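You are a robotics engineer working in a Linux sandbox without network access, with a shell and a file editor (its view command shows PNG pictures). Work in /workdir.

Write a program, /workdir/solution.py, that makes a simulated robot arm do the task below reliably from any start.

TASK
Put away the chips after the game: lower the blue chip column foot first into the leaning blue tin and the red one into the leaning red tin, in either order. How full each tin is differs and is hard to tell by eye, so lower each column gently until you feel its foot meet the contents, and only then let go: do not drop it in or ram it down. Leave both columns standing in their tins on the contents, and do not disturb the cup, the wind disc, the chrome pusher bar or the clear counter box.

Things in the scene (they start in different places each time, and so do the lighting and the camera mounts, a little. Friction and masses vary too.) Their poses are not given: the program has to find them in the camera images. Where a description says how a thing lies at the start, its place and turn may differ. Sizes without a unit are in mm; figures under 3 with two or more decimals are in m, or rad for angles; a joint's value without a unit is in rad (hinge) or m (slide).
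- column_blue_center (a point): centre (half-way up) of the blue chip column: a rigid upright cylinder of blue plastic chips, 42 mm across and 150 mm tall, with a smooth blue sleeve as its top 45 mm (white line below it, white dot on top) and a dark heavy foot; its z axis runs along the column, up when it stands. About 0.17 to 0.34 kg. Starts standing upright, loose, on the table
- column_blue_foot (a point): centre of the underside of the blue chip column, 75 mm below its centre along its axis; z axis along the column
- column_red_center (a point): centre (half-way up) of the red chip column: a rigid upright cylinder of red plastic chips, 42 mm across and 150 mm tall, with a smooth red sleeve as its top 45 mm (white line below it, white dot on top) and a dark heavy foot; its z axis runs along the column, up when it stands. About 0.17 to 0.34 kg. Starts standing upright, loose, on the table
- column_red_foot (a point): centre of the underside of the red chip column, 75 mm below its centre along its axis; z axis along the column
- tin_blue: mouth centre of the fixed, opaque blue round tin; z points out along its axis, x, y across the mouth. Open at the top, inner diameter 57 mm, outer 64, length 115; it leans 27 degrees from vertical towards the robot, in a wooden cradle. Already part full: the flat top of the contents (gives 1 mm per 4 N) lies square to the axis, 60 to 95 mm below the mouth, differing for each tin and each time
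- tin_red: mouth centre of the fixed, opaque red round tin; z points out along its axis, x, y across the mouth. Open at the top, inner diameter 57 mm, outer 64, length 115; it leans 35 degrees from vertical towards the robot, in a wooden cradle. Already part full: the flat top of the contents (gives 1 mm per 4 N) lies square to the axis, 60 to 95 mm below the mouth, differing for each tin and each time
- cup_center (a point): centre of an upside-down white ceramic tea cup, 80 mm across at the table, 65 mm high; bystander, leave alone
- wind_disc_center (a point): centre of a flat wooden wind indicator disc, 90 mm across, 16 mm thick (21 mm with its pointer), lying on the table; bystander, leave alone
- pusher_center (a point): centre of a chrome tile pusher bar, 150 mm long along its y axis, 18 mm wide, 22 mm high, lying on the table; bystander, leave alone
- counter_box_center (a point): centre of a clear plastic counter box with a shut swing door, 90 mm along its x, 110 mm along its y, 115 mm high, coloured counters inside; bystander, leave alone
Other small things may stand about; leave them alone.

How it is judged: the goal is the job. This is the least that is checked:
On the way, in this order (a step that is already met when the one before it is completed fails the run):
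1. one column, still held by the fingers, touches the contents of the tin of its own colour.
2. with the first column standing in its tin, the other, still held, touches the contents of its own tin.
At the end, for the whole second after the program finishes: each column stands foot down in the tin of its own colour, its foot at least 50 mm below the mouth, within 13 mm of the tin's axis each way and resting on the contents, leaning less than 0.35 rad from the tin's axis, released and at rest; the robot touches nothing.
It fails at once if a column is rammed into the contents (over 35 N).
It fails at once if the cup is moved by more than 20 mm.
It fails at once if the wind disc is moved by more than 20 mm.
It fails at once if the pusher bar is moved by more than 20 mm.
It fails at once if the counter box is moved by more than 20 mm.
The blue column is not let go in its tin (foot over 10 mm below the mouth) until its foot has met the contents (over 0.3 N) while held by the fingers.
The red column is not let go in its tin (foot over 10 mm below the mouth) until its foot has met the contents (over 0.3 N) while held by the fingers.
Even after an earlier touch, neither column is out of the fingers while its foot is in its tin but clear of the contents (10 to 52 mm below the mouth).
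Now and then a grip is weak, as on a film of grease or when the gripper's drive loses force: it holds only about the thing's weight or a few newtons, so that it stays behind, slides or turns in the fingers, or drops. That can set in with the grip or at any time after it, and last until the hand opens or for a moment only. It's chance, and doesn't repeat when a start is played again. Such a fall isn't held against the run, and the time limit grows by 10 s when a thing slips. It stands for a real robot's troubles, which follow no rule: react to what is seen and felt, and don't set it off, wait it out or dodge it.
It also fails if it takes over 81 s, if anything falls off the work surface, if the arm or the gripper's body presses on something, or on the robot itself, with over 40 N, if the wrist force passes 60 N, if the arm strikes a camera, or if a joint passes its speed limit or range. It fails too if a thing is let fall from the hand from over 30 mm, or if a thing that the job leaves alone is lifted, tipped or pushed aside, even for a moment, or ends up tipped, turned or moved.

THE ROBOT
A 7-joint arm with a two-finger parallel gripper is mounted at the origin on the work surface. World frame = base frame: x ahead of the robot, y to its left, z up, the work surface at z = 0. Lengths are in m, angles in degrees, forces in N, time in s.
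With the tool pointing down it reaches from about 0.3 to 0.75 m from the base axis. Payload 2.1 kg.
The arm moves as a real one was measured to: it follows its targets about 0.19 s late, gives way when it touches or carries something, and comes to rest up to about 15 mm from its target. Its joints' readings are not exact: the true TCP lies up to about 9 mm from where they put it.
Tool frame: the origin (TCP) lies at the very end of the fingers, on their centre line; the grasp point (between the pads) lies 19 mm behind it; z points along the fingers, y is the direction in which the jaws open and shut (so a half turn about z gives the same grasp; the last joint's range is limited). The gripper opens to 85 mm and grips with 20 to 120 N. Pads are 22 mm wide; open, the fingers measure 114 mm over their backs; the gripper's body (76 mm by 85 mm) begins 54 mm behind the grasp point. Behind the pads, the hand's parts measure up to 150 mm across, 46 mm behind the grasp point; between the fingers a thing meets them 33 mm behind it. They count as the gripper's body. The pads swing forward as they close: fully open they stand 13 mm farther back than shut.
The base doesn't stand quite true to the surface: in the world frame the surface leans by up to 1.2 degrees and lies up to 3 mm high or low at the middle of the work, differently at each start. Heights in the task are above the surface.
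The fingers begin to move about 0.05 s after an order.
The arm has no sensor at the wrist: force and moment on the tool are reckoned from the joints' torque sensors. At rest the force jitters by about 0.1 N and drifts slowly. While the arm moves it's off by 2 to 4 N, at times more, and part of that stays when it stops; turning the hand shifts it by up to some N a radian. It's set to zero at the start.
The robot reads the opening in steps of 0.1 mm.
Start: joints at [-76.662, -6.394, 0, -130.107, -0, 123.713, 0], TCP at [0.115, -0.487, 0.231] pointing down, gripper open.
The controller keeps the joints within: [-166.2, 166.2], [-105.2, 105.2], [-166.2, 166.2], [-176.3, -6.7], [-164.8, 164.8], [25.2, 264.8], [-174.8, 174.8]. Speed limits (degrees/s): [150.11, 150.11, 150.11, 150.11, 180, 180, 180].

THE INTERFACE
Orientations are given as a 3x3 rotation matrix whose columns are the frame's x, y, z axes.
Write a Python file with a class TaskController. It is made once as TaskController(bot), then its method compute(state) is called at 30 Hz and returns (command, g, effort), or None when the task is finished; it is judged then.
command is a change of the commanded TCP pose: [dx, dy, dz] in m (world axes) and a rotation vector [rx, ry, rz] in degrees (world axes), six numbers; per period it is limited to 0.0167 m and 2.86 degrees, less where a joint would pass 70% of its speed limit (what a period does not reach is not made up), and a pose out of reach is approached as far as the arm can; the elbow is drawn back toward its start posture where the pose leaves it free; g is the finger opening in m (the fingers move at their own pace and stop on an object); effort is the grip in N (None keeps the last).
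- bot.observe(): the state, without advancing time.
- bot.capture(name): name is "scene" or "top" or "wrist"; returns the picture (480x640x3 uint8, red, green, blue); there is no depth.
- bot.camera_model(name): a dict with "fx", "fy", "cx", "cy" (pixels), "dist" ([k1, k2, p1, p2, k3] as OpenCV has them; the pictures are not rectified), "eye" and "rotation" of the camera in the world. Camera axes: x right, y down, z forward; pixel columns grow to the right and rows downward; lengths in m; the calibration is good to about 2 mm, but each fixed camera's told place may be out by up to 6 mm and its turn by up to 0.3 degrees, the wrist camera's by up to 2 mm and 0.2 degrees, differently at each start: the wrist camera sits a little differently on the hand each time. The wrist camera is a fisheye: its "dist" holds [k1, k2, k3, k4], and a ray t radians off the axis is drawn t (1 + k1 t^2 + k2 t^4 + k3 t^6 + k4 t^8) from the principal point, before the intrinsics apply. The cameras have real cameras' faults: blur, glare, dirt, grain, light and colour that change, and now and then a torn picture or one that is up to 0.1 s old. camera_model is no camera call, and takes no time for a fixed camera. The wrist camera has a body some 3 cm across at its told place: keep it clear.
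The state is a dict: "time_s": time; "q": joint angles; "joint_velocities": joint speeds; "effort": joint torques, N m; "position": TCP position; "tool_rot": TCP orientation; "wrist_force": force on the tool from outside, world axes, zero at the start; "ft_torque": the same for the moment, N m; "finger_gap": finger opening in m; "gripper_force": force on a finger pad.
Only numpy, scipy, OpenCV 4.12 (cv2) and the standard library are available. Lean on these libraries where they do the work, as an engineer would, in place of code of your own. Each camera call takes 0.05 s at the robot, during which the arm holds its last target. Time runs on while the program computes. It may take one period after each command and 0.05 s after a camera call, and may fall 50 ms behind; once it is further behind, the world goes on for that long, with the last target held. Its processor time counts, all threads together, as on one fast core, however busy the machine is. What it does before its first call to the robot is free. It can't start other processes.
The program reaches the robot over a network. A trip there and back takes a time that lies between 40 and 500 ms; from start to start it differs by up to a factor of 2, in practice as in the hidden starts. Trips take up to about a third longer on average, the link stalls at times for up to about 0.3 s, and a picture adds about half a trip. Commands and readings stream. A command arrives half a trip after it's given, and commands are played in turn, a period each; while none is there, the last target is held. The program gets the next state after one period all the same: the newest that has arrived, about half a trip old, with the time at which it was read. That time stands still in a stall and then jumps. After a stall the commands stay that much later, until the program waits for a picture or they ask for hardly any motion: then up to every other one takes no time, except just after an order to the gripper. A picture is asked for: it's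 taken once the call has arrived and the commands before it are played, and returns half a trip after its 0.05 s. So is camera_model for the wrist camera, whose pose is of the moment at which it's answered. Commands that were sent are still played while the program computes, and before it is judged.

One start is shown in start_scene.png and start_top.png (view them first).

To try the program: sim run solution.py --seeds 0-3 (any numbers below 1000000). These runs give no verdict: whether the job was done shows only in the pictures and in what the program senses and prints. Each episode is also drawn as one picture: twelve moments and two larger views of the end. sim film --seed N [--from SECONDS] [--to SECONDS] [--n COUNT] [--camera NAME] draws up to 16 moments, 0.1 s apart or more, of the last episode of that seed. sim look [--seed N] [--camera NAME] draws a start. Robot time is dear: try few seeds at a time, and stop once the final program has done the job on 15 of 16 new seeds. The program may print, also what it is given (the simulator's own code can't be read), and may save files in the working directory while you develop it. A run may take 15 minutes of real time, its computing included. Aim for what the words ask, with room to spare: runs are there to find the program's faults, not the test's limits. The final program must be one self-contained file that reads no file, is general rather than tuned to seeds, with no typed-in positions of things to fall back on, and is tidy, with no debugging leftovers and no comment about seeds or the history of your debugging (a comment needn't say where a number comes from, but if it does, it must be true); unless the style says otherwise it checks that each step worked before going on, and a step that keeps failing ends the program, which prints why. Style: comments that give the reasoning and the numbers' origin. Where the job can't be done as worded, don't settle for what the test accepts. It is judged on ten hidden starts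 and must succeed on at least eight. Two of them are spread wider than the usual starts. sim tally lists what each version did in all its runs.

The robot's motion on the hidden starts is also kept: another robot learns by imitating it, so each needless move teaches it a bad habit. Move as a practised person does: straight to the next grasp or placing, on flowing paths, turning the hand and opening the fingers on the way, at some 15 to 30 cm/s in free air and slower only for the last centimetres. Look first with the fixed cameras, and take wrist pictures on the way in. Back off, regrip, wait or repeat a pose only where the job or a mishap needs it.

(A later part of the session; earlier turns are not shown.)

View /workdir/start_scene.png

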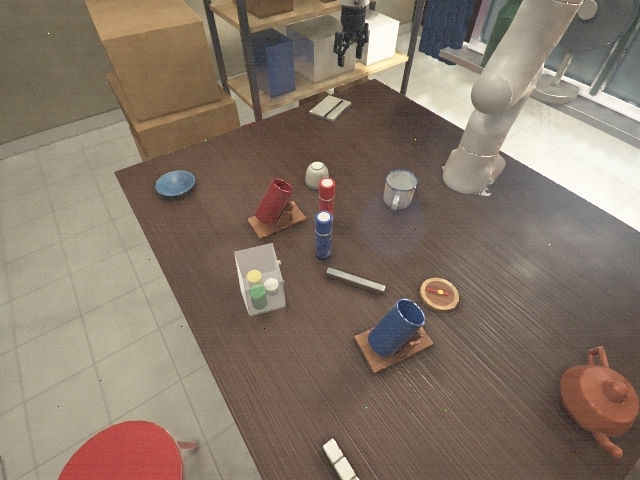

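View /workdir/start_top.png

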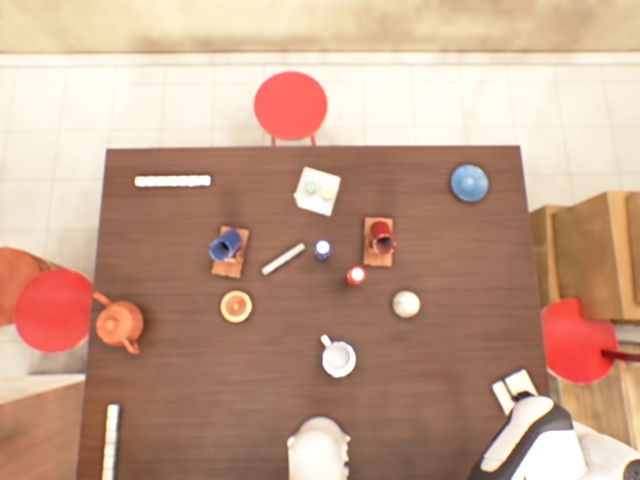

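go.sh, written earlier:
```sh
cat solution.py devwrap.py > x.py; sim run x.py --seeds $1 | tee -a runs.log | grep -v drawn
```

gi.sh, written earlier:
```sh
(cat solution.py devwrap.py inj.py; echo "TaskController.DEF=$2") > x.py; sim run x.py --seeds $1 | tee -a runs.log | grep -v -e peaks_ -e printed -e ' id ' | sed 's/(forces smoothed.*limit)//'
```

```bash
cd /workdir && wc solution.py && sed -n 1,520p solution.py
```

```bash
cd /workdir && sed -n 521,1200p solution.py
```

```bash
cd /workdir && cat go.sh gi.sh devwrap.py edl.py; sim tally | tail -30
```

```text
 1235  8035 62563 solution.py
"""Put the two chip columns into their leaning tins.

The fixed cameras place everything to about a centimetre. A column has only 7.5 mm of play in its
tin, so one wrist picture on the way in to each column, and one on the way in to each tin, do the
rest: they are relative to the hand, where the errors of the joint readings cancel. Each column is
then lowered along the tin's axis until the force rises and the hand stalls, and only then let go.

Lengths are in m and angles in rad. Sizes not explained otherwise are from the task description.
"""
from collections import deque, namedtuple
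from copy import copy

import cv2
import numpy as np
from scipy.optimize import least_squares
from scipy.spatial import cKDTree
from scipy.spatial.transform import Rotation, Slerp

cv2.setNumThreads(1)    # all threads' time is charged, so more of them gain nothing

DT = 1 / 30
UP = np.array([0.0, 0.0, 1.0])
ZERO = np.zeros(3)

COL_R, COL_L = 0.021, 0.150
DOT_R = 0.0155                               # the white dot, measured in wrist pictures
LINE = ((0.0435, 0.021), (0.049, 0.0217))    # likewise the white line's two edges: below the top, radius
TIN_R, TIN_BORE, TIN_L = 0.032, 0.0285, 0.115
LEAN = {"blue": np.radians(27), "red": np.radians(35)}
MOUTH_Z = {"blue": 0.129, "red": 0.124}    # set by the cradles: between what fixed and wrist cameras measure
MID_DEPTH = 0.078    # the contents lie 60 to 95 mm below the mouth
# A cradle's base plate, measured in rectified pictures: half length, half width, how far its middle
# lies toward the robot from the tin's lower end, and how far its top lies below the mouth.
PLATE_L, PLATE_W, PLATE_SHIFT, PLATE_DROP = 0.076, 0.044, 0.033, 0.117
CARRY_Z = 0.125    # a foot this high is above the tallest bystander, the 115 mm box

# With the hand in line with a leaning column the arm is singular near the tins (joint 2 near 0,
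# joint 6 near 185 degrees). So the hand leans 15 degrees outward at the grasp, and that much less
# than the tin at the end.
PITCH = np.radians(15)
OPEN = 0.078      # 18 mm to spare on either side of a column
NARROW = 0.058    # for a fallen column, which may lie close to something
EFFORT = 90
TRIES = 7


# ------------------------------------------------------------------------------------ geometry

def unit(v):
    return v / (np.linalg.norm(v, axis=-1, keepdims=True) + 1e-12)


def dot(a, b):
    return (a * b).sum(-1, keepdims=True)


def across(v, axis):
    return v - dot(v, axis) * axis


def turn(rotvec):
    return Rotation.from_rotvec(rotvec).as_matrix()


def turn_between(rot0, rot1):
    return Rotation.from_matrix(rot1 @ np.swapaxes(rot0, -1, -2)).as_rotvec()


def frame(z, y):
    y = unit(across(y, z))
    return np.column_stack([np.cross(y, z), y, z])


def ease(u):
    u = np.clip(u, 0, 1)
    return u * u * (3 - 2 * u)


def lattice(*ranges):
    return np.stack(np.meshgrid(*ranges), -1).reshape(-1, len(ranges))


def steps(reach, step):
    return np.arange(-reach, reach + step / 2, step)


class Cylinder(namedtuple("Cylinder", "top axis radius length")):
    """Centre of the upper end and the unit axis out of it. Both may be stacks of hypotheses."""

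    @property
    def foot(self):
        return self.top - self.length * self.axis

    def moved(self, shift):
        return self._replace(top=self.top + shift)

    def to_world(self, p, rot):
        return self._replace(top=p + rot @ self.top, axis=rot @ self.axis)

    def to_tool(self, p, rot):
        return self._replace(top=(self.top - p) @ rot, axis=self.axis @ rot)

    def depth(self, points):
        return (self.top - points) @ self.axis

    def off_axis(self, points):
        return np.linalg.norm(across(points - self.top, self.axis), axis=-1)

    def distance(self, points):
        side, depth = self.off_axis(points) - self.radius, self.depth(points)
        end = np.maximum(-depth, depth - self.length)
        return np.hypot(np.maximum(side, 0), np.maximum(end, 0)) + np.minimum(np.maximum(side, end), 0)


def column_at(top, axis=UP):
    return Cylinder(top, np.broadcast_to(axis, np.shape(top)), COL_R, COL_L)


def tin_at(colour, mouth, heading):
    s, c = np.sin(LEAN[colour]), np.cos(LEAN[colour])
    axis = np.stack([-s * np.cos(heading), -s * np.sin(heading), c + 0 * heading], -1)
    return Cylinder(mouth, axis, TIN_R, TIN_L)


def heading_of(tin):
    return np.arctan2(-tin.axis[1], -tin.axis[0])


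def on_axis(tin, depth):
    """A column on the tin's axis, its foot this far below the mouth."""
    return column_at(tin.top + (COL_L - depth) * tin.axis, tin.axis)


def stowed(tin, depth):
    """A column let go in the tin: it tips about its foot until it lies on the low side of the rim."""
    axis = unit(tin.axis + (TIN_BORE - COL_R) / depth * unit(across(-UP, tin.axis)))
    return column_at(tin.top - depth * tin.axis + COL_L * axis, axis)


def is_in(tin, column, depth=0.0):
    return tin.off_axis(column.foot) < 0.02 and tin.depth(column.foot) > depth


def is_lying(column):
    return column.axis[2] < 0.5


# -------------------------------------------------------------------------------------- vision
# Everything is found the same way: a cylinder's contours are drawn into the picture for many poses,
# the pose with the most edge support wins, and least squares then pulls it on to the edges.

HIDDEN = 1e6    # a "busy" value that mutes every edge


class View:
    """A picture with its camera, as maps whose edges can be compared whatever the light."""

    def __init__(self, image, model, fisheye=False):
        self.model, self.fisheye = model, fisheye
        self.eye, self.rot = np.array(model["eye"]), np.array(model["rotation"])
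        self.size = image.shape[1::-1]
        r, g, b = cv2.split(cv2.GaussianBlur(image.astype(np.float32), (0, 0), 1.0))
        # Tints are taken against the local median, which is the table: that removes colour casts.
        small = cv2.resize(image, None, fx=0.125, fy=0.125, interpolation=cv2.INTER_AREA)
        r0, g0, b0 = cv2.split(cv2.medianBlur(small, 51 if fisheye else 13).astype(np.float32))
        level, level0 = (r + g + b) / 3 + 30, (r0 + g0 + b0) / 3 + 30
        rg = (r - g) / level - cv2.resize((r0 - g0) / level0, self.size)
        bg = (b - g) / level - cv2.resize((b0 - g0) / level0, self.size)
        self.maps = {
            "red": np.minimum(rg, rg + 1.5 * bg) / 0.12,    # the second term rejects orange wood
            "blue": np.minimum(bg - rg, 2 * bg) / 0.18,
            "red rim": 0.7 * r + 0.3 * (g + b),             # a rim is a bright ridge; glare can fill the red channel
            "blue rim": b,
            "wood": r - 0.6 * b,                            # a cradle is lighter and yellower than the table
            "white": np.minimum(np.minimum(r, g), b),
            "any": cv2.merge([0.6 * level, r - g, b - g]),
        }
        self.maps["pale"] = (self.maps["white"] + 30) / cv2.resize(np.minimum(np.minimum(r0, g0), b0) + 30, self.size)
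        # Edges count relative to those around them, so that faint ones under glare still do.
        slope = sum(cv2.Sobel(self.maps["any"], -1, i, 1 - i, scale=0.25) ** 2 for i in (0, 1))
        slope = np.sqrt(cv2.transform(slope, np.ones((1, 3))))
        self.maps["busy"] = 1.5 * cv2.blur(cv2.blur(slope, (15, 15)), (15, 15)) + 0.5

    def without(self, body):
        """This view, ignoring the part of the picture that a cylinder covers."""
        hull = cv2.convexHull(self.project(outline(self.eye, body, 12)[0]).round().astype(np.int32))
        busy = cv2.fillConvexPoly(self.maps["busy"].copy(), hull, HIDDEN)
        view = copy(self)
        view.maps = dict(self.maps, busy=cv2.polylines(busy, [hull], True, HIDDEN, 3))
        return view

    def project(self, points):
        m, k = self.model, self.model["dist"]
        x, y, z = np.moveaxis((points - self.eye) @ self.rot, -1, 0)
        if self.fisheye:
            r = np.hypot(x, y) + 1e-12
            t = np.arctan2(r, z)
            s = t * np.polyval([*k[::-1], 1], t * t) / r
        else:    # the tangential terms are worth less than 0.2 pixel and are left out
            s = np.polyval([k[4], k[1], k[0], 1], np.minimum((x * x + y * y) / (z * z), 1.5)) / z
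        return np.stack([m["fx"] * x * s + m["cx"], m["fy"] * y * s + m["cy"]], -1)

    def trace(self, points, normals):
        pixels = self.project(points)
        return pixels, unit(self.project(points + 1e-4 * normals) - pixels)

    def sample(self, name, pixels):
        rows = pixels.reshape(len(pixels), -1, 2).astype(np.float32)
        values = cv2.remap(self.maps[name], rows, None, cv2.INTER_LINEAR, borderMode=cv2.BORDER_REPLICATE)
        return values.reshape(pixels.shape[:-1] + (-1,))[..., slice(None) if name == "any" else 0]

    def fall(self, name, pixels, step):
        """How much a map falls from pixels - step to pixels + step; about 1 at a clear edge."""
        drop = self.sample(name, pixels - step) - self.sample(name, pixels + step)
        busy = self.sample("busy", pixels)
        if name in LEAN:
            return drop * (busy < HIDDEN / 2)
        return drop / (busy[..., None] if name == "any" else busy)


# Points in space, across which the named map should fall in the direction of the normals.
Contour = namedtuple("Contour", "view name points normals")


def outline(eye, body, n):
    """A cylinder's silhouette: n points on each end's arc and on each side, with outward normals."""
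    top, axis = body.top[..., None, :], body.axis[..., None, :]
    along, side = dot(eye - top, axis), across(eye - top, axis)
    u = unit(side)
    v = np.cross(axis, u)
    graze = np.arccos(np.minimum(body.radius / (dot(side, u) + 1e-9), 1))
    s = ((np.arange(n) + 0.5) / n)[:, None]
    points, normals = [], []
    for depth, out, seen in ((0.0, axis, along > 0), (body.length, -axis, along < -body.length)):
        angle = np.where(seen, graze + s * 2 * (np.pi - graze), graze * (2 * s - 1))
        radial = np.cos(angle) * u + np.sin(angle) * v
        points.append(top - depth * axis + body.radius * radial)
        ray = points[-1] - eye
        normals.append(unit(np.abs(dot(ray, axis)) * radial + np.abs(dot(ray, radial)) * out))
    for sign in (-1, 1):
        radial = np.cos(graze) * u + sign * np.sin(graze) * v + 0 * s
        points.append(top - s * body.length * axis + body.radius * radial)
        normals.append(radial)
    return np.concatenate(points, -2), np.concatenate(normals, -2)


def arc(eye, body, depth, radius, span, n):
    """A circle about the body's axis, span degrees either way from the side that faces the eye."""
    top, axis = body.top[..., None, :], body.axis[..., None, :]
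    u = unit(across(eye - top, axis))
    angle = np.radians(span) * ((2 * np.arange(n) + 1) / n - 1)[:, None]
    radial = np.cos(angle) * u + np.sin(angle) * np.cross(axis, u)
    return top - depth * axis + radius * radial, radial


def support(contours, step):
    """Edge support from -1 to 1 for each hypothesis, sampled step pixels to either side."""
    scores = []
    for view, name, points, normals in contours:
        pixels, n = view.trace(points, normals)
        fall = view.fall(name, pixels, step * n)
        # Points count by the length they stand for; seen end on, a cylinder's sides shrink to nothing.
        gaps = np.linalg.norm(pixels - np.roll(pixels, 1, -2), axis=-1)
        length = np.minimum(gaps, np.roll(gaps, -1, -1)) + 1e-6
        length /= length.sum(-1, keepdims=True)
        if name == "any":    # a true outline changes colour the same way all round; wood grain cancels
            scores.append(np.linalg.norm((length[..., None] * fall / np.sqrt(1 + dot(fall, fall))).sum(-2), axis=-1))
        else:
            scores.append((length * np.tanh(fall)).sum(-1))
    return np.mean(scores, 0)


def find_edges(view, name, points, normals, reach):
    """The best edge within reach pixels of each contour point: its place, normal and weight."""
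    pixels, n = view.trace(points, normals)
    offsets = steps(reach, 0.5)
    fall = view.fall(name, pixels[:, None] + offsets[:, None] * n[:, None], n[:, None])
    if name == "any":
        fall = np.linalg.norm(fall, axis=-1)
    best = (fall * (1 - 0.5 * (offsets / reach) ** 2)).argmax(1)
    peak = fall[np.arange(len(best)), best]
    share = np.maximum(fall - 0.6 * peak[:, None], 0) * (np.abs(offsets - offsets[best, None]) <= 2) + 1e-12
    offset = (share * offsets).sum(1) / share.sum(1)
    weight = np.clip(peak / np.clip(np.percentile(peak, 80), 0.2, 1.2), 0, 1) ** 2
    weight *= ((pixels > 4) & (pixels < np.subtract(view.size, 5))).all(1)
    return pixels + offset[:, None] * n, n, weight


def fit(model, start, spread, reaches):
    """Fit model(parameters) -> contours to the edges, with start +- spread as the prior.

    Returns the parameters and the share of contour points that end up on an edge."""
    x, eye = np.zeros(len(start)), np.eye(len(start))

    def loss(z):    # Cauchy for the edges, which have outliers; plain squares for the prior
        rho = np.array([np.log1p(z), 1 / (1 + z), -1 / (1 + z) ** 2])
        rho[:, -len(x):] = z[-len(x):], np.ones(len(x)), np.zeros(len(x))
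        return rho

    for reach in reaches:
        x0 = x
        stacks = model(start + (x0 + 1e-3 * np.vstack([0 * x0, eye])) * spread)
        found = [find_edges(c.view, c.name, c.points[0], c.normals[0], reach) for c in stacks]
        weight = np.concatenate([w for _, _, w in found])
        misses = np.hstack([((c.view.project(c.points) - e) * n).sum(-1) for c, (e, n, _) in zip(stacks, found)])
        miss, slope = misses[0], (misses[1:] - misses[0]).T / 1e-3
        x = least_squares(lambda x: np.r_[weight * (miss + slope @ (x - x0)), x], x0,
                          jac=lambda x: np.vstack([weight[:, None] * slope, eye]),
                          loss=loss, f_scale=max(0.25 * reach, 0.8), max_nfev=8).x
    return start + x * spread, np.mean((np.abs(miss + slope @ (x - x0)) < 1.2) & (weight > 0.25))


def strongest(candidates, score, count):
    return candidates[np.argsort(-score)[:count]]


def work_area(step, z, near=0.28, far=0.82):
    """Points at height z in front of the robot, by default as far as the hand can get."""
    points = lattice(np.arange(0.15, far, step), steps(0.55, step), [z])
    radius = np.hypot(points[:, 0], points[:, 1])
    return points[(radius > near) & (radius < far)]


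def tinted(views, colour, points):
    return sum(np.tanh(v.sample(colour, v.project(points))) for v in views)


def plate_contour(view, colour, mouths, headings, n):
    s = (2 * np.arange(n) + 1) / n - 1
    one = np.ones(n)
    along, side = np.r_[s, s, -one, one], np.r_[-one, one, s, s]
    ahead = np.stack([np.cos(headings), np.sin(headings), 0 * headings], -1)[:, None]
    left = np.cross(UP, ahead)
    middles = mouths[:, None] + (TIN_L * np.sin(LEAN[colour]) - PLATE_SHIFT) * ahead - PLATE_DROP * UP
    return Contour(view, "wood", middles + PLATE_L * along[:, None] * ahead + PLATE_W * side[:, None] * left,
                   np.trunc(along)[:, None] * ahead + np.trunc(side)[:, None] * left)


def aim_by_cradle(views, colour, tin, reach):
    """The tin turned as its cradle is: the plate's straight edges tell that far better than the tube.

    Each view may see the plate a little shifted. Too faint a plate leaves the tin as it is."""
    views = [view.without(tin) for view in views]
    headings, shifts = heading_of(tin) + np.radians(steps(reach, 3)), lattice(steps(0.012, 0.003), steps(0.012, 0.003), [0])
    mouths, angles = tin.top + np.tile(shifts, (len(headings), 1)), np.repeat(headings, len(shifts))
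    scores = np.array([support([plate_contour(v, colour, mouths, angles, 7)], 2).reshape(len(headings), -1) for v in views])
    best = scores.max(2).sum(0).argmax()

    def model(x):
        return [plate_contour(v, colour, tin.top + x[:, 1 + 3 * i:4 + 3 * i], x[:, 0], 20) for i, v in enumerate(views)]

    x, share = fit(model, np.r_[headings[best], shifts[scores[:, best].argmax(1)].ravel()],
                   np.r_[0.05, [0.004] * 3 * len(views)], (3, 2, 2))
    print("DBG cradle", colour, np.degrees([heading_of(tin), x[0]]).round(1), round(share, 2))
    return tin_at(colour, tin.top, x[0]) if share > 0.25 else tin


def locate_tin(views, colour):
    """Find a tin in the two fixed views; returns it and its support."""
    mouths = work_area(0.007, MOUTH_Z[colour])
    middles = mouths - TIN_L / 2 * tin_at(colour, mouths, 0.0).axis
    mouths = strongest(mouths, tinted(views, colour, middles), 500)
    poses = np.vstack([np.c_[mouths, np.full(len(mouths), h)] for h in np.radians([-36, -12, 12, 36])])
    tins = tin_at(colour, poses[:, :3], poses[:, 3])
    score = support([Contour(v, colour, *outline(v.eye, tins, 5)) for v in views], 3)

    def model(x):    # x[4:] lets the two cameras disagree, as their mounts do
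        return [Contour(v, colour, *outline(v.eye, tin_at(colour, x[:, :3] + sign * x[:, 4:], x[:, 3]), 14))
                for v, sign in zip(views, (1, -1))]

    spread = np.array([0.01, 0.01, 0.002, 0.3, 0.003, 0.003, 0.003])
    x, _ = fit(model, np.r_[poses[score.argmax()], ZERO], spread, (5, 3, 2))
    x[3], spread[3] = heading_of(aim_by_cradle(views, colour, tin_at(colour, x[:3], x[3]), 24)), 1e-3
    x, _ = fit(model, x, spread, (3, 2))
    return tin_at(colour, x[:3], x[3]), score.max()


def dot_contour(view, column, n):
    points, radial = arc(view.eye, column, 0, DOT_R, 180, n)
    facing = dot(unit(view.eye - column.top), column.axis)[..., None] > 0.2
    return Contour(view, "white", points, radial * facing)    # no normals, no edges


def line_contours(view, column, n):
    arcs = [arc(view.eye, column, depth, radius, 45, n)[0] for depth, radius in LINE]
    return [Contour(view, "white", a, sign * column.axis[..., None, :] + 0 * a) for a, sign in zip(arcs, (1, -1))]


def locate_standing(views, colour, others):
    """Find an upright column in the fixed views by its white dot and its colour."""
    tops = work_area(0.005, COL_L)
    tops = tops[np.min([other.distance(tops - 0.04 * UP) for other in others], 0) > 0.015]
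    around = 0.03 * lattice([-1, 1], [-1, 1], [0])
    spot = sum(np.log(v.sample("white", v.project(tops)) + 30)
               - np.log(v.sample("white", v.project(tops[:, None] + around)) + 30).mean(1) for v in views)
    columns = column_at(strongest(tops, spot, 1200))
    white = np.min([support([dot_contour(v, columns, 8)], 3) for v in views], 0)
    score = (white + 2 * support([Contour(v, colour, *outline(v.eye, columns, 5)) for v in views], 2)) / 3
    near = np.linalg.norm(columns.top - columns.top[score.argmax()], axis=1) < 0.015
    return column_at(np.average(columns.top, 0, near * np.exp(25 * score))), score.max()


def locate_lying(views, colour):
    """Find a fallen column in the fixed views; the white line tells which end is its top."""
    middles = work_area(0.006, COL_R)
    middles = strongest(middles, tinted(views, colour, middles), 400)
    angles = np.radians(np.arange(0, 180, 10))
    axes = np.tile(np.c_[np.cos(angles), np.sin(angles), 0 * angles], (len(middles), 1))
    columns = column_at(np.repeat(middles, len(angles), 0) + COL_L / 2 * axes, axes)
    score = support([Contour(v, colour, *outline(v.eye, columns, 4)) for v in views], 2.5)
    best = column_at(columns.top[score.argmax()], axes[score.argmax()])
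    slides = steps(0.016, 0.002)[:, None] * best.axis
    columns = column_at(np.vstack([best.top + slides, best.foot + slides]),
                        np.repeat([best.axis, -best.axis], len(slides), 0))
    i = support([c for v in views for c in line_contours(v, columns, 7)], 1.5).argmax()
    return column_at(columns.top[i], columns.axis[i]), score.max()


class Clutter:
    """Where the bystanders may be. All are paler than the table, so: what looks pale in both fixed views."""

    def __init__(self, views, column):
        points = np.vstack([work_area(0.008, z, 0.15) for z in (0.015, 0.04, 0.065, 0.09, 0.11)])
        pale = np.min([v.sample("pale", v.project(points.reshape(5, -1, 3))).ravel() for v in views], 0) > 1.25
        self.tree = cKDTree(points[pale & (column.distance(points * [1, 1, 0] + COL_R * UP) > 0.006)])

    def distance(self, points):
        return self.tree.query(points, distance_upper_bound=0.2)[0]


def locate_stowed(views, tin):
    """Find a column in its tin by its white dot. It may have tipped any way, and its foot is near the axis."""
    def on_contents(tops):
        sunk = tin.depth(tops)[..., None] + np.sqrt(COL_L ** 2 - tin.off_axis(tops)[..., None] ** 2)
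        return column_at(tops, unit(tops - tin.top + sunk * tin.axis))

    shifts = lattice(steps(0.024, 0.002), steps(0.024, 0.002), steps(0.024, 0.008))
    tops = on_axis(tin, MID_DEPTH).top + shifts @ frame(tin.axis, UP).T
    best = support([dot_contour(v, on_contents(tops), 12) for v in views], 2).argmax()
    top, _ = fit(lambda x: [dot_contour(v, on_contents(x), 32) for v in views], tops[best], np.full(3, 0.004), (3, 2))
    return on_contents(top), support([dot_contour(v, on_contents(top), 24) for v in views], 1.5)


def column_contours(view, column, n):
    return [Contour(view, "any", *outline(view.eye, column, n)), dot_contour(view, column, 2 * n),
            *line_contours(view, column, n // 2 + 1)]


def match_column(view, colour, columns, step, tilt):
    """Refine the best of these hypotheses in a wrist view; tilt is how far its axis may give.

    Returns the column, its support, and the share of its contours that lie on edges."""
    def score(columns, step, n):
        rest, spot, *line = column_contours(view, columns, n)
        lid = spot._replace(points=spot.points + (COL_R - DOT_R) * spot.normals)
        # Glare takes the colour away and whitens the whole top; neither speaks against a pose.
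        tint = np.maximum(support([rest._replace(name=colour)], step + 2), 0)
        white = np.maximum(support([spot], step), 0.8 * support([lid], step))
        return 0.4 * support([rest], step) + 0.2 * (tint + white + support(line, step))

    few = np.argsort(-score(columns, step, 5))[:60]
    i = few[score(column_at(columns.top[few], columns.axis[few]), step, 16).argmax()]
    sideways = np.linalg.svd(columns.axis[i][None])[2][1:]

    def posed(x):
        return column_at(x[..., :3], unit(columns.axis[i] + x[..., 3:] @ sideways))

    x, share = fit(lambda x: column_contours(view, posed(x), 16), np.r_[columns.top[i], 0, 0],
                   np.array([0.002, 0.002, 0.002, tilt, tilt]), (2 * step, 3, 2, 2))
    return posed(x), score(posed(x[None]), 2, 16)[0], share


def sight_column(view, colour, column, tin):
    """Find a loose column near where it is expected: on the table, or at any depth in its tin."""
    if is_in(tin, column):
        return locate_stowed([view], tin)
    if is_lying(column):
        middles = (column.top + column.foot) / 2 + lattice(steps(0.03, 0.003), steps(0.03, 0.003), [0])
        axes = np.repeat(turn(np.radians([-6, 0, 6])[:, None] * UP) @ column.axis, len(middles), 0)
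        same, flipped = (match_column(view, colour, column_at(np.tile(middles, (3, 1)) + COL_L / 2 * a, a), 3, 0.08)
                         for a in (axes, -axes))
        return (flipped if sum(flipped[1:]) > sum(same[1:]) + 0.1 else same)[:2]
    shifts = lattice(steps(0.03, 0.002), steps(0.03, 0.002), [0])
    seen, score, _ = match_column(view, colour, column_at(column.top + shifts), 2, 0.01)
    return column_at(seen.top), score


def sight_held(view, colour, p, rot, held):
    """Find the column in the fingers, where it may have slid, or turned about the jaws' axis."""
    tops = p + lattice(steps(0.022, 0.002), steps(0.002, 0.002), np.arange(-0.054, 0, 0.002)) @ rot.T
    tops = strongest(tops, support([dot_contour(view, column_at(tops, rot @ held.axis), 14)], 4), 16)
    matches = []
    # A turn is rare, so the larger it is, the more clearly it has to fit better than none.
    for turns, handicap in (([0], 0), (np.arange(-5, 6), 0.03), (np.r_[-50:-6:1.5, 7:26:1.5], 0.1)):
        axes = turn(np.radians(turns)[:, None] * rot[:, 1]) @ rot @ held.axis
        ends, axes = np.repeat(tops, len(axes), 0), np.tile(axes, (len(tops), 1))
        # Seen end on, a column is only its top, which would fit whatever lies behind it.
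        sidelong = np.linalg.norm(across(view.eye - ends, axes), axis=1) > 0.033
        if sidelong.any():
            column, score, share = match_column(view, colour, column_at(ends[sidelong], axes[sidelong]), 3, 0.02)
            matches.append((score + share - handicap, column, score))
    return max(matches, key=lambda m: m[0])[1:]


def rim_contours(view, colour, tin, n):
    outer, radial = arc(view.eye, tin, 0, TIN_R, 180, n)
    inner = outer - (TIN_R - TIN_BORE) * radial
    return [Contour(view, colour + " rim", outer, radial), Contour(view, colour + " rim", inner, -radial)]


def sight_tin(view, colour, tin):
    """Find a tin's rim in a wrist view; returns the tin and its support."""
    def score(mouths, step):
        outer, inner = rim_contours(view, colour, tin._replace(top=mouths), 28)
        falls = []
        for contour in (outer, inner):
            pixels, n = view.trace(contour.points, contour.normals)
            falls.append(np.tanh(view.fall(contour.name, pixels, step * n)))
        return np.maximum(np.minimum(*falls), 0).mean(-1) + support([outer._replace(name=colour)], 2 * step) / 4
```

```text
    sight = frame(unit(tin.top - view.eye), UP)
    mouths = tin.top + lattice(steps(0.026, 0.002), steps(0.026, 0.002), [-0.007, 0.007]) @ sight.T
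    mouths = strongest(mouths, score(mouths, 2), 16)
    nudges = lattice(steps(0.001, 0.001), steps(0.001, 0.001), [0]) @ sight.T
    mouths = (mouths[:, None] + nudges).reshape(-1, 3)
    fits = []
    for farther in (-0.009, 0, 0.009):    # distance shows only in the rim's size, so several are tried
        starts = mouths + farther * unit(mouths - view.eye)
        fits.append(fit(lambda x: rim_contours(view, colour, tin._replace(top=x), 60),
                        starts[score(starts, 1.5).argmax()], np.full(3, 0.004), (3, 2)))
    tin = tin._replace(top=max(fits, key=lambda f: f[1])[0])
    outer, inner = rim_contours(view, colour, tin, 48)
    return tin, (support([outer], 1.5) + 2 * support([inner, outer._replace(name="any"), outer._replace(name=colour),
                                                      inner._replace(name=colour)], 1.5)) / 3


# ----------------------------------------------------------------------------------------- arm

# Link sizes (a, d, alpha in degrees) of a Franka arm; they reproduce the robot's own TCP readings.
LINKS = ((0, 0.333, 0), (0, 0, -90), (0, 0.316, 90), (0.0825, 0, 90), (-0.0825, 0.384, -90), (0, 0, 90), (0.088, 0, 90))
TOOL = 0.2804
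LIMITS = np.radians([[-166.2, -105.2, -166.2, -176.3, -164.8, 25.2, -174.8], [166.2, 105.2, 166.2, -6.7, 164.8, 264.8, 174.8]])
# The arm behaves as springs (joint and Cartesian) with dry friction in the joints. The joint springs
# are assumed; the rest was fitted to logged slow moves and explains a 10 mm lag to within 2 to 3 mm.
JOINT_SPRINGS = np.diag([40.0, 30, 50, 25, 35, 25, 10])
TOOL_SPRINGS = np.diag([149.0] * 3 + [4.5] * 3)
FRICTION = np.array([0.39, 0.80, 0.28, 0.72, 0.78, 0.65, 0.24])
SAG = (1.9, 2.9)    # N that the hand hangs as if it bore: empty, and with a column


def kinematics(q):
    """TCP position, orientation and Jacobian."""
    t, axes, origins = np.eye(4), [], []
    for (a, d, alpha), c, s in zip(LINKS, np.cos(q), np.sin(q)):
        ca, sa = (0, np.sign(alpha)) if alpha else (1, 0)
        t = t @ np.array([[c, -s, 0, a], [s * ca, c * ca, -sa, -d * sa], [s * sa, c * sa, ca, d * ca], [0, 0, 0, 1]])
        axes.append(t[:3, 2])
        origins.append(t[:3, 3])
    p = t[:3, 3] + TOOL * t[:3, 2]
    return p, t[:3, :3], np.hstack([np.cross(axes, p - np.array(origins)), axes]).T


def joint_step(jac, twist):
    return jac.T @ np.linalg.solve(jac @ jac.T + 1e-4 * np.eye(6), twist)


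def ease_of_reach(q, poses):
    """Follow the poses from q; 1 or more if they keep clear of singular postures and joint limits,
    with the elbow swung out by less than a radian."""
    worst = np.inf
    for goal, goal_rot in poses:
        for _ in range(3):
            p, rot, jac = kinematics(q)
            twist = np.r_[goal - p, turn_between(rot, goal_rot)]
            pull = -0.05 * q[2] * np.eye(7)[2]    # the controller draws the elbow back
            q = q + pull + joint_step(jac, twist - jac @ pull)
        # Weighted like this, joints ran away below 0.02 and were calm above 0.04.
        freedom = np.linalg.svd(jac * np.repeat([1, 0.3], 3)[:, None], compute_uv=False)[-1]
        room = np.minimum(q - LIMITS[0], LIMITS[1] - q).min()
        worst = min(worst, freedom / 0.04, room / 0.1, (2.0 - abs(q[2])) / 1.0, 0.01 / (np.linalg.norm(twist) + 1e-9))
    return worst


class Drive:
    """Turns wanted poses into commands that lead the arm by what friction and load hold it back."""

    def __init__(self, p, rot):
        self.target = p, rot         # what the robot has been told
        self.aim = p, rot            # the last wanted pose with its trim
        self.trim = np.zeros(6)      # feedback on what the model misses
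        self.slide = np.zeros(7)     # -1 to 1: which way each joint was last dragged
        self.lead = np.zeros(6)

    def command(self, state, p, rot, load):
        jac = kinematics(np.radians(state["q"]))[2]
        aim = p + self.trim[:3], turn(self.trim[3:]) @ rot
        dq = joint_step(jac, np.r_[aim[0] - self.aim[0], turn_between(self.aim[1], aim[1])])
        elbow = np.linalg.svd(jac)[2][-1]
        dq += elbow * (elbow @ np.radians(state["joint_velocities"])) * DT
        self.aim, self.slide = aim, np.clip(self.slide + dq / 0.002, -1, 1)
        # A tenth of the friction is left in, since too much lead would make the hand twitch.
        torque = 0.9 * FRICTION * self.slide + load * jac[2]
        lead = jac @ np.linalg.solve(JOINT_SPRINGS + jac.T @ TOOL_SPRINGS @ jac, torque)
        self.lead += 0.3 * (lead - self.lead)
        move = aim[0] + self.lead[:3] - self.target[0]
        spin = turn_between(self.target[1], turn(self.lead[3:]) @ aim[1])
        scale = 1 / max(1, np.linalg.norm(move) / 0.016, np.linalg.norm(spin) / 0.048)    # limits per period
        self.target = self.target[0] + scale * move, turn(scale * spin) @ self.target[1]
        return np.r_[scale * move, np.degrees(scale * spin)]


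# ------------------------------------------------------------------------------------ planning

def grip_of(pitch, reach=0.0, below=0.016):
    """A column in the tool frame, its foot pitched toward +x and the pads' centre 16 mm below its top.

    The pads then lie on the sleeve, the top is over 10 mm clear of the hand, and the fingertips stay
    15 mm out of the deepest tin. reach shifts the column toward the fingertips."""
    axis = -np.array([np.sin(pitch), 0, np.cos(pitch)])
    return column_at(np.array([0, 0, reach - 0.019]) + below * axis, axis)


GRIP = grip_of(PITCH)


def is_askew(held):
    """Has the column turned or slid too far in the fingers to be put in as it is?"""
    return held.axis @ GRIP.axis < np.cos(np.radians(9)) or GRIP.depth(held.top) > 0.015


def jaws(yaw):
    """The direction the jaws move in when the hand faces this way."""
    return np.array([np.sin(yaw), -np.cos(yaw), 0.0])


def hand_pose(column, held, jaw_axis):
    """The TCP pose that brings the held column on to the given one."""
    rot = frame(column.axis, jaw_axis) @ frame(held.axis, np.array([0.0, 1, 0])).T
    return column.top - rot @ held.top, rot


def hand_spheres(gap, held=None):
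    """Fingers, body, wrist, camera and load as spheres (x, y, z, radius) in the tool frame."""
    finger = [(0, gap / 2 + 0.006, -0.014, 0.014), (0, gap / 2 + 0.008, -0.036, 0.016), (0, 0.052, -0.065, 0.024)]
    spheres = finger + [(x, -y, z, r) for x, y, z, r in finger]
    spheres += [(0, 0, -0.105, 0.048), (0, 0, -0.16, 0.048), (0, 0, -0.22, 0.055), (-0.081, -0.009, -0.144, 0.025)]
    if held:
        spheres += [(*c, COL_R + 0.002) for c in np.linspace(held.top, held.foot + COL_R / 2 * held.axis, 6)]
    return np.array(spheres)


def clearance(spheres, p, rot, obstacles):
    centres = p[..., None, :] + spheres[:, :3] @ np.swapaxes(rot, -1, -2)
    return min((o.distance(centres) - spheres[:, 3]).min() for o in obstacles)


Option = namedtuple("Option", "cost room held jaw_axis poses")


def option(cost, columns, held, jaw_axis, obstacles, gap=OPEN):
    """One way to hold the column through these poses; less than 20 mm of room adds to its cost."""
    poses = [hand_pose(column, held, jaw_axis) for column in columns]
    room = min(clearance(hand_spheres(gap), *pose, obstacles) for pose in poses)
    return Option(cost + (max(0.02 - room, 0) / 0.005) ** 2, room, held, jaw_axis, poses)


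def table_options(column, held, heading, span, obstacles):
    """Ways to take or set down an upright column, best facing the way the hand goes next."""
    return [option(abs(a), [column.moved(0.06 * UP), column], held, jaws(heading + a), obstacles)
            for a in np.radians(steps(span, 15))]


def lying_options(column, obstacles):
    """Ways to take a fallen column, with the fingertips kept off the table.

    Best is by the sleeve, the hand leaning over the top, so that it can stand the column up without
    getting level. Failing that, it is taken from straight above wherever there is room."""
    grips = [(abs(abs(pitch) - 55) / 30, pitch, 0.016) for pitch in (-65, -50, 50, 65)]
    grips += [(2 + 30 * abs(below - 0.08), pitch, below) for pitch in (-90, 90) for below in np.arange(0.04, 0.13, 0.02)]
    side = unit(np.cross(column.axis, UP))
    return [option(cost, [column.moved(0.07 * UP), column], grip_of(np.radians(pitch), 0.007, below),
                   -np.sign(pitch) * side, obstacles, NARROW) for cost, pitch, below in grips]


def laying_options(held, near, obstacles):
    """Ways to lay a column on a clear patch at easy reach, best with its top away from the robot."""
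    spots = work_area(0.02, COL_R, 0.42, 0.56)
    room = np.min([o.distance(spots) for o in obstacles], 0)
    spot = spots[(10 * np.minimum(room, 0.14) - np.linalg.norm(spots - near, axis=1) / 4).argmax()]
    options = []
    for a in np.radians(steps(90, 30)):
        axis = turn(a * UP) @ unit(across(spot, UP))
        column = column_at(spot + COL_L / 2 * axis, axis)
        options.append(option(abs(a), [column.moved(0.06 * UP), column], held,
                              np.sign(held.axis[0]) * np.cross(axis, UP), obstacles))
    return options


def tin_options(tin, held, depths, obstacles):
    """Ways to hold a column in the tin. Level jaws are best: once let go, it tips out from between them."""
    return [option(2 * abs(a), [on_axis(tin, d) for d in depths], held,
                   turn(a * tin.axis) @ jaws(heading_of(tin)), obstacles) for a in np.radians(steps(45, 15))]


def tilt_and_yaw(p, rot):
    """An orientation as a yaw and then a tilt from straight down. The yaw is kept within half a turn
    of the arm's own direction, so that blending two yaws never winds the last joint past its stop."""
    tilt = unit(np.cross(-UP, rot[:, 2])) * np.arccos(np.clip(-rot[2, 2], -1, 1))
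    x, bearing = turn(-tilt) @ rot[:, 0], np.arctan2(p[1], p[0])
    return np.r_[tilt, bearing + np.angle((x[0] + 1j * x[1]) * np.exp(-1j * bearing))]


def swing(start, end, tip, leave, arrive, bulge):
    """A path for the tool point tip: straight out by leave, one curve over which the hand turns,
    and straight in from arrive. Returns 90 TCP poses, of which [15:-15] are the curve."""
    (p0, rot0), (p1, rot1) = start, end
    a, d = p0 + rot0 @ tip, p1 + rot1 @ tip
    b, c = a + leave, d + arrive
    k = min(0.3 * np.linalg.norm(c - b), 0.05)
    b1, c1 = b + k * unit(leave) + bulge * UP, c + k * unit(arrive) + bulge * UP
    u = np.linspace(0, 1, 60)[:, None]
    curve = (1 - u) ** 3 * b + 3 * u * (1 - u) ** 2 * b1 + 3 * u * u * (1 - u) * c1 + u ** 3 * c
    tips = np.vstack([np.linspace(a, b, 15, endpoint=False), curve, np.linspace(c, d, 16)[1:]])
    share = np.r_[np.zeros(15), ease(u[:, 0]), np.ones(15)][:, None]
    angles = (1 - share) * tilt_and_yaw(p0, rot0) + share * tilt_and_yaw(p1, rot1)
    rots = turn(angles[:, :3]) @ turn(angles[:, 3:] * UP) @ np.diag([1.0, -1, -1])
    return tips - rots @ tip, rots


def timed(ps, rots, speed=0.27, accel=0.7, creep=0.02):
    """One pose per period along a path. A radian counts as 0.22 m, which caps turns at 70 degrees/s."""
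    moves = np.hstack([np.diff(ps, axis=0), 0.22 * turn_between(rots[:-1], rots[1:])])
    ds = np.linalg.norm(moves, axis=1)
    real = ds > 1e-7
    if real.sum() < 2:
        return []
    moves, ds, ps, rots = moves[real], ds[real], ps[np.r_[True, real]], rots[np.r_[True, real]]
    s = np.r_[0, np.cumsum(ds)]
    bend = np.linalg.norm(np.diff(unit(moves), axis=0), axis=1) / ((ds[1:] + ds[:-1]) / 2)
    limit = np.r_[creep, np.minimum(speed, np.sqrt(1.5 * accel / (bend + 1e-6))), creep]
    limit = np.minimum(limit, creep + 5 * (s[-1] - s))    # ease out, so that the picture there is sharp
    v = np.sqrt((limit ** 2 + 2 * accel * np.abs(s[:, None] - s)).min(1))
    t = np.r_[0, np.cumsum(2 * ds / (v[1:] + v[:-1]))]
    ticks = np.linspace(0, t[-1], int(np.ceil(t[-1] / DT)) + 1)[1:]
    return zip(np.column_stack([np.interp(ticks, t, c) for c in ps.T]),
               Slerp(t, Rotation.from_matrix(rots))(ticks).as_matrix())


# ------------------------------------------------------------------------------------- the job

class Mishap(Exception):
    """A step didn't work, but can be tried again."""


class Blocked(Mishap):
    """The hand or its load is pressing on something."""


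class GiveUp(Exception):
    """The job can't go on."""


class Touch:
    """Tells when a slow move has met something. The force reading alone wanders by several N, and
    a stalled link also halts the arm, so a light touch needs both a rise in force and a halt."""

    def __init__(self, down, force):
        self.down, self.force, self.log = down, force, deque(maxlen=40)

    def felt(self, state):
        if self.log and state["time_s"] <= self.log[-1][0]:
            return False
        self.log.append((state["time_s"], state["position"] @ self.down, -(state["wrist_force"] @ self.down)))
        if len(self.log) < 10:
            return False
        t, way, push = np.array(self.log).T
        rise = push[-2:].min() - np.median(push[:-7])
        return rise > 2.5 * self.force or rise > self.force and (way[-1] - way[-5]) / (t[-1] - t[-5]) < 0.012


class TaskController:
    """The job is a generator that yields one wanted TCP pose per period."""

    def __init__(self, bot):
        self.bot, self.state = bot, bot.observe()
        self.p, self.rot = self.start = self.pose()
        self.drive = Drive(*self.start)
        self.gap = OPEN
        self.stale = 0        # periods since the last new state
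        self.held = None      # the column in the fingers, in the tool frame
        self.firm_at = 0.0    # when the pads last pressed properly
        self.leave = ZERO     # the empty hand's way out from around a column
        self.clutter = []     # only needed for a fallen column; otherwise the hand stays above it all
        self.rough = []       # places that come from the fixed cameras
        self.shift = ZERO     # where the wrist camera finds things, less where the fixed ones do
        self.tins, self.columns, self.homes, self.clarity, self.lens = {}, {}, {}, {}, {}
        self.script = self.job()

    def compute(self, state):
        self.read(state)
        try:
            self.p, self.rot = next(self.script)
        except StopIteration:
            return None
        except GiveUp as reason:
            print(f"Stopping: {reason}.")
            return None
        return self.drive.command(state, self.p, self.rot, SAG[self.held is not None]), self.gap, EFFORT

    # ---- sensing

    def read(self, state):
        self.stale = 0 if state["time_s"] > self.state["time_s"] else self.stale + 1
        self.state = state
        if state["gripper_force"] > EFFORT / 2:
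            self.firm_at = state["time_s"]

    def pose(self):
        return np.array(self.state["position"]), np.array(self.state["tool_rot"])

    def weak_for(self):
< truncated lines 302-408 >
        spheres = hand_spheres(2 * COL_R if self.held else OPEN, self.held)
        leave = self.way_out(colour)
        for bulge in np.arange(0, 0.16, 0.015):
            ps, rots = swing((self.p, self.rot), end, tip, leave, arrive, bulge)
            at_ends = clearance(spheres, ps[[15, -16]], rots[[15, -16]], obstacles)
            if clearance(spheres, ps[15:-15], rots[15:-15], obstacles) > min(0.03, at_ends - 0.004):
                break
        self.leave = ZERO
        for pose in timed(ps, rots):
            yield pose
            self.watch()
            if firmly and self.weak_for() > 0.2:
                raise Mishap("the grip has gone weak")

    def steer(self, tip, goal, rot, down, merge, pace):
        """Slide the tool point tip down the line through goal, merging into it over the first part.

        pace(lead, to_go, off) gives the speed, or None to stop: lead and to_go are how far the wanted
        and the measured tip are short of the goal, and off is how far the measured one is off the line."""
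        def measured():
            p_now, rot_now = self.pose()
            return p_now + rot_now @ tip - goal, rot_now

        # Commands that a joint's speed limit cut short are lost; a miss this large can only be that.
        miss = self.p + self.rot @ tip - goal - measured()[0]
        if np.linalg.norm(miss) > 0.025:
            self.drive.trim += np.r_[self.p - self.pose()[0], turn_between(self.pose()[1], self.rot)]
            self.p, self.rot = self.pose()
        start = self.p + self.rot @ tip - goal
        first, aside, twist = -(start @ down), across(start, down), turn_between(rot, self.rot)
        lead, speed = first, 0.02
        for _ in range(round(9 / DT)):
            error, rot_now = measured()
            to_go = -(error @ down)
            wanted = pace(lead, to_go, np.linalg.norm(across(error, down)))
            if wanted is None:
                return
            if self.stale < 4 or lead > 0:    # past the goal the hand goes by feel, so not while the link stalls
                speed = min(wanted, speed + 0.5 * DT)
                lead -= speed * DT
            if not self.stale:
                # Errors are taken against the path at the measured progress, which needs no timing.
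                # Past the goal the trim rests, or it would press a column on to the tin's wall.
                left = 1 - ease((first - to_go) / merge)
                gain = 2.2 * DT * (1 - left) ** 2 * (to_go > -0.01)
                spin = 0.6 * gain * turn_between(rot_now, turn(left * twist) @ rot)
                move = gain * (left * aside - across(error, down)) - np.cross(spin, rot @ tip)
                self.drive.trim += np.r_[move, spin]
            left = 1 - ease((first - lead) / merge)
            wanted_rot = turn(left * twist) @ rot
            yield goal - lead * down + left * aside - wanted_rot @ tip, wanted_rot
            self.watch()
        raise Mishap("the hand doesn't settle on its line")

    def relax(self):
        """Bring the target back to where the arm is, so that it neither presses nor springs forward."""
        (p0, rot0), (p1, rot1) = (self.p, self.rot), self.pose()
        for u in (0.25, 0.5, 0.75, 1.0, 1.0):
            yield p0 + u * (p1 - p0), turn(u * turn_between(rot0, rot1)) @ rot0
            self.drive.slide[:] = 0

    def release(self):
        self.leave = 0.06 * self.rot @ self.held.axis
        self.held, self.gap = None, OPEN
        if not (yield from self.wait(lambda: self.state["finger_gap"] > 0.046, 2.0)):
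            raise GiveUp("the fingers don't open")

    # ---- the steps

    def pick(self, colour):
        """Take the column by its sleeve, from above."""
        column, tin, things = self.columns[colour], self.tins[colour], self.obstacles(colour)
        in_tin, lying = is_in(tin, column), is_lying(column)
        if in_tin:
            out = column.axis    # it has tipped some 7 degrees beyond the tin's lean; the pitch makes up for that
            options = [option(0, [column], grip_of(PITCH + np.radians(7)), jaws(heading_of(tin)), things)]
        else:
            out = UP
            options = lying_options(column, things) if lying else table_options(column, GRIP, heading_of(tin), 90, things)
        _, _, grip, jaw_axis, _ = self.choose(options)
        expected = self.expected(column)
        self.gap = NARROW if lying else OPEN
        yield from self.travel(colour, hand_pose(expected.moved(0.075 * out), grip, jaw_axis), 0.02 * out, things + [column])

        for _ in range(3):
            seen, score = sight_column(self.wrist_view(), colour, expected, tin)
            print("DBG col", colour, round(self.state["time_s"], 1), (seen.top - column.top).round(4), seen.axis.round(2), round(score, 2))
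            # Glare can leave as little as 0.3, which clutter can match; so it must look as clear as before.
            if score > max(0.25, 0.55 * self.clarity.setdefault(colour, score) * (not lying)):
                break
        else:
            self.columns[colour] = None
            raise Mishap("isn't where it was expected")
        self.columns[colour] = seen
        if seen.axis @ column.axis < 0:
            raise Mishap("lies the other way round")

        touch = Touch(-out, 6.0)

        def pace(lead, to_go, off):
            if touch.felt(self.state):
                if to_go > 0.012:
                    raise Blocked("a finger came down on something")
                return None
            if lead <= 0 and to_go < 0.008 and off < 0.004:
                return None
            # The tips come level with the column 40 mm short of the goal, and must be in line by then.
            astray = lead < 0.045 and off > 0.6 * (self.gap / 2 - COL_R)
            return 0.0 if lead <= 0 or astray else min(4 * lead + 0.025, 0.06 if lying else 0.12)

        self.leave = 0.07 * out
        yield from self.steer(ZERO, *hand_pose(seen, grip, jaw_axis), -out, 0.03, pace)
        self.gap = 0.0
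        yield from self.wait(lambda: self.state["gripper_force"] > EFFORT / 2 or self.state["finger_gap"] < 0.03, 1.2)
        print("DBG grip", (seen.to_tool(*self.pose()).top - grip.top).round(4), self.state["finger_gap"], round(self.state["gripper_force"]))
        if self.state["finger_gap"] < 0.03:
            self.columns[colour] = None
        if self.state["gripper_force"] < EFFORT / 2 or not 0.036 < self.state["finger_gap"] < 0.047:
            raise Mishap("the fingers got no firm hold")
        self.held = grip
        if not in_tin and not lying:
            self.homes[colour] = seen
        if self.is_rough(column) and not lying:
            self.shift = across(seen.top - column.top, UP)

    def set_down(self, colour):
        """Put the held column down to take it afresh: upright on its first spot, which is known to
        be free, or lying if it is held too far from its top for that."""
        things, now = self.obstacles(colour), self.held.to_world(self.p, self.rot)
        if self.held.depth(ZERO) > 0.038 and abs(self.held.axis[2]) < 0.2:
            options = laying_options(self.held, now.foot, things)
        else:
            options = table_options(self.homes[colour], self.held, tilt_and_yaw(self.p, self.rot)[3], 165, things)
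        choice = self.choose(options)
        place = self.held.to_world(*choice.poses[-1])
        over = np.linalg.norm(across(now.foot - place.foot, UP)) < 0.02 and now.axis @ place.axis > 0.9
        if not over or now.foot[2] > 0.06:
            arrive = max((min(now.foot[2], CARRY_Z) if over else CARRY_Z + place.foot[2]) - place.foot[2] - 0.045, 0) * UP
            yield from self.travel(colour, hand_pose(place.moved(0.045 * UP), self.held, choice.jaw_axis), arrive, things)
            if not is_lying(place):
                yield from self.look_at_held(colour)
        touch = Touch(-UP, 4.0)

        def pace(lead, to_go, off):
            # A weak grip passes on little force, so the known height of the table also ends the move.
            if touch.felt(self.state):
                if to_go > 0.025:
                    raise Blocked("came down on something")
                return None
            return None if to_go < -0.012 else 0.06 if lead > 0.012 else 0.03

        yield from self.steer(self.held.foot, place.foot, hand_pose(place, self.held, choice.jaw_axis)[1], -UP, 0.025, pace)
        yield from self.relax()
        yield from self.release()
        self.columns[colour] = place
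        self.leave = 0.06 * UP
        if not is_lying(place):
            self.clutter = []

    def bring_to_tin(self, colour):
        """Carry the column to just outside the mouth and measure both; returns the jaws' direction."""
        others = [o for o in self.obstacles(colour) if o is not self.tins[colour]]
        tin = self.expected(self.tins[colour])
        jaw_axis = self.choose(tin_options(tin, self.held, (-0.05, 0.03, 0.095), others)).jaw_axis
        # The foot comes in on the high side of the axis, where it hides less than half of the rim.
        outside = on_axis(tin, -0.05).moved(0.026 * unit(across(UP, tin.axis)))
        yield from self.travel(colour, hand_pose(outside, self.held, jaw_axis), 0.015 * tin.axis, others + [tin], True)
        for _ in range(3):
            view = yield from self.look_at_held(colour)
            if is_askew(self.held):
                raise Mishap("has shifted in the fingers")
            seen, score = sight_tin(view, colour, tin)
            print("DBG tin", colour, (seen.top - tin.top).round(4), round(score, 2), seen.to_tool(*self.pose()).top.round(3))
            if score > 0.2:
                self.tins[colour] = aim_by_cradle([view], colour, seen, 9)
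                return jaw_axis
        raise Mishap("its tin's rim can't be made out")

    def lower(self, colour, rot):
        """Lower the column along the tin's axis until its foot is felt to meet something."""
        tin = self.tins[colour]
        touch = Touch(-tin.axis, 5.0)

        def pace(lead, to_go, off):
            if touch.felt(self.state):
                print("DBG touch", round(self.state["time_s"], 1), round(-to_go, 4), round(-lead, 4), round(off, 4))
                return None
            if to_go > 0 and self.weak_for() > 0:
                raise Mishap("the grip gave way outside the tin")
            if to_go < -0.118:    # the deepest contents, plus all that the column can slide up in the hand
                raise Mishap("met nothing in the tin")
            if lead > 0.003:      # wait outside until within 3 mm of the axis, of the 7.5 mm there are
                return 0.0 if lead < 0.007 and off > 0.003 else np.clip(2.5 * lead, 0.04, 0.08)
            # The contents start 60 mm down. At 30 mm/s the soft arm (0.6 N/mm) presses with about 10 N.
            return 0.04 if lead > -0.008 else 0.06 if lead > -0.042 else 0.03

        yield from self.steer(self.held.foot, tin.top, rot, -tin.axis, 0.03, pace)
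        yield from self.relax()

    def insert(self, colour):
        """Put the held column on to the contents of its tin, and let go."""
        if self.holds_in_tin(colour, 0.045):    # taken again in the tin: it only has to be felt home
            yield from self.lower(colour, self.rot)
        else:
            jaw_axis = yield from self.bring_to_tin(colour)
            yield from self.lower(colour, hand_pose(on_axis(self.tins[colour], 0), self.held, jaw_axis)[1])
        # The contents are at least 60 mm down, and the rim's distance is known to about a centimetre.
        if not self.holds_in_tin(colour, 0.047):
            yield from self.look_at_held(colour)    # if it slid in the fingers, it is deeper than it seems
            if not self.holds_in_tin(colour, 0.047):
                raise Mishap("was stopped short of the contents")
        depth = self.tins[colour].depth(self.held.to_world(*self.pose()).foot)
        yield from self.release()
        self.columns[colour] = stowed(self.tins[colour], depth)

    def find_again(self, colour):
        """Get out of the fixed cameras' way and look for a lost column, once it lies still."""
        yield from self.travel(colour, self.start, ZERO, self.obstacles(colour))
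        tin, last = self.tins[colour], None
        others = [*self.tins.values(), *(c for c in self.columns.values() if c)]
        for _ in range(10):
            views = self.fixed_views()
            found = [locate_stowed(views, tin), locate_standing(views, colour, others),
                     locate_lying([view.without(tin) for view in views], colour)]
            column, score = max(found, key=lambda f: f[1])
            print("DBG find", [(f[0].top.round(3), f[0].axis.round(2), round(float(f[1]), 2)) for f in found])
            if score > 0.44 and last and np.linalg.norm(column.top + column.foot - last.top - last.foot) < 0.02:
                self.columns[colour] = column
                self.clutter = [Clutter(views, column)] if is_lying(column) else []
                if not is_in(tin, column):
                    self.rough.append(column)
                return
            last = column
        raise GiveUp(f"the {colour} column is nowhere to be seen at rest")

    def take_stock(self, colour):
        """After a mishap: work out where the column is."""
        if self.dropped():
            tin, home = self.tins[colour], self.homes[colour]
            column, self.held, self.gap = self.held.to_world(*self.pose()), None, OPEN
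            self.leave = 0.03 * column.axis
            if is_in(tin, column, -0.02):
                self.columns[colour] = stowed(tin, MID_DEPTH)
            elif np.linalg.norm(across(column.foot - home.foot, UP)) < 0.02:
                self.columns[colour], self.leave = column_at(home.top), ZERO
            else:
                self.columns[colour] = None
        elif not self.held and self.gap < NARROW:
            self.gap = NARROW
            yield from self.wait(lambda: self.state["finger_gap"] > 0.046, 1.0)

    def put_away(self, colour):
        bumps = 0
        for _ in range(TRIES):
            try:
                if self.held and self.weak_for() > 0:
                    yield from self.look_at_held(colour)
                if self.held and (is_askew(self.held) or self.weak_for() > 0):
                    yield from self.set_down(colour)
                if not self.held:
                    if self.columns[colour] is None:
                        yield from self.find_again(colour)
                    yield from self.pick(colour)
                for _ in range(2):    # laid clear, then stood up
                    if is_lying(self.columns[colour]):
                        yield from self.set_down(colour)
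                        yield from self.pick(colour)
                if is_lying(self.columns[colour]):
                    raise Mishap("still can't be taken by its sleeve")
                yield from self.insert(colour)
                return
            except Mishap as mishap:
```

```text
cat solution.py devwrap.py > x.py; sim run x.py --seeds $1 | tee -a runs.log | grep -v drawn
(cat solution.py devwrap.py inj.py; echo "TaskController.DEF=$2") > x.py; sim run x.py --seeds $1 | tee -a runs.log | grep -v -e peaks_ -e printed -e ' id ' | sed 's/(forces smoothed.*limit)//'

import pickle as _pk
_Base=TaskController
_o=[None]
class _Bot:
    def __init__(s,b,o): s.b=b; s.o=o
    def observe(s): return s.b.observe()
    def camera_model(s,n): return s.b.camera_model(n)
    def capture(s,n):
        im=s.b.capture(n); o=s.o
        o.put(('pic',n,im,s.b.observe(),s.b.camera_model(n) if n!='wrist' else o.lens,[],None))
        return im
def _wrap(name):
    f=globals()[name]
    def g(view,*a):
        r=f(view,*a); _o[0].put(('call',name,[tuple(x) if isinstance(x,Cylinder) else x for x in a],tuple(r[0]),r[1])); return r
    globals()[name]=g
for _n in ('sight_column','sight_held','sight_tin'): _wrap(_n)
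class TaskController(_Base):
    def __init__(s,bot):
        _o[0]=s
        s._id=int(bot.camera_model('scene')['eye'][0]*1e6); print('id',s._id)
        s._f=open('/workdir/d/r_%d.pkl'%s._id,'wb',buffering=0)
        super().__init__(_Bot(bot,s))
    def put(s,x): s._f.write(_pk.dumps(x))
    def compute(s,st):
        r=super().compute(st); s.put(('st',st,s.p,s.rot,s.gap,s.drive.trim.copy(),s.drive.lead.copy())); return r
s=open('solution.py').read()
def rep(a,b):
    global s
    assert s.count(a)==1,(a,s.count(a)); s=s.replace(a,b)
def between(a,b,new):
    global s
    i=s.index(a); j=s.index(b,i) if b else len(s); s=s[:i]+new+s[j:]
def save(): open('solution.py','w').write(s)
versions 1-7: 52 runs
version 8, x.py: 1 runs, on seeds 2; peak wrist force 8 N, highest fall 0 mm, largest shift of a thing to be left alone 0 mm
version 9, x.py: 1 runs, on seeds 3; peak wrist force 30 N, highest fall 19 mm, largest shift of a thing to be left alone 17 mm
version 10, x.py: 2 runs, on seeds 8-9; peak wrist force 23 N, highest fall 151 mm, largest shift of a thing to be left alone 11 mm
version 11, x.py: 1 runs, on seeds 10; peak wrist force 6 N, highest fall 0 mm, largest shift of a thing to be left alone 0 mm
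version 12, x.py: 1 runs, on seeds 3; peak wrist force 12 N, highest fall 19 mm, largest shift of a thing to be left alone 0 mm
version 13, x.py: 3 runs, on seeds 9-11; peak wrist force 45 N, highest fall 126 mm, largest shift of a thing to be left alone 16 mm
version 14, x.py: 1 runs, on seeds 12; peak wrist force 5 N, highest fall 96 mm, largest shift of a thing to be left alone 0 mm
version 15, x.py: 16 runs, on seeds 20-35; peak wrist force 11 N, highest fall 1 mm, largest shift of a thing to be left alone 0 mm
version 16, x.py: 4 runs, on seeds 9,13-15; peak wrist force 34 N, highest fall 142 mm, largest shift of a thing to be left alone 107 mm
version 17, x.py: 1 runs, on seeds 16; peak wrist force 7 N, highest fall 118 mm, largest shift of a thing to be left alone 0 mm
version 18, x.py: 1 runs, on seeds 24; peak wrist force 6 N, highest fall 0 mm, largest shift of a thing to be left alone 0 mm
version 19, x.py: 4 runs, on seeds 11,13-15; peak wrist force 23 N, highest fall 142 mm, largest shift of a thing to be left alone 106 mm
The program as it stands hasn't run.
```

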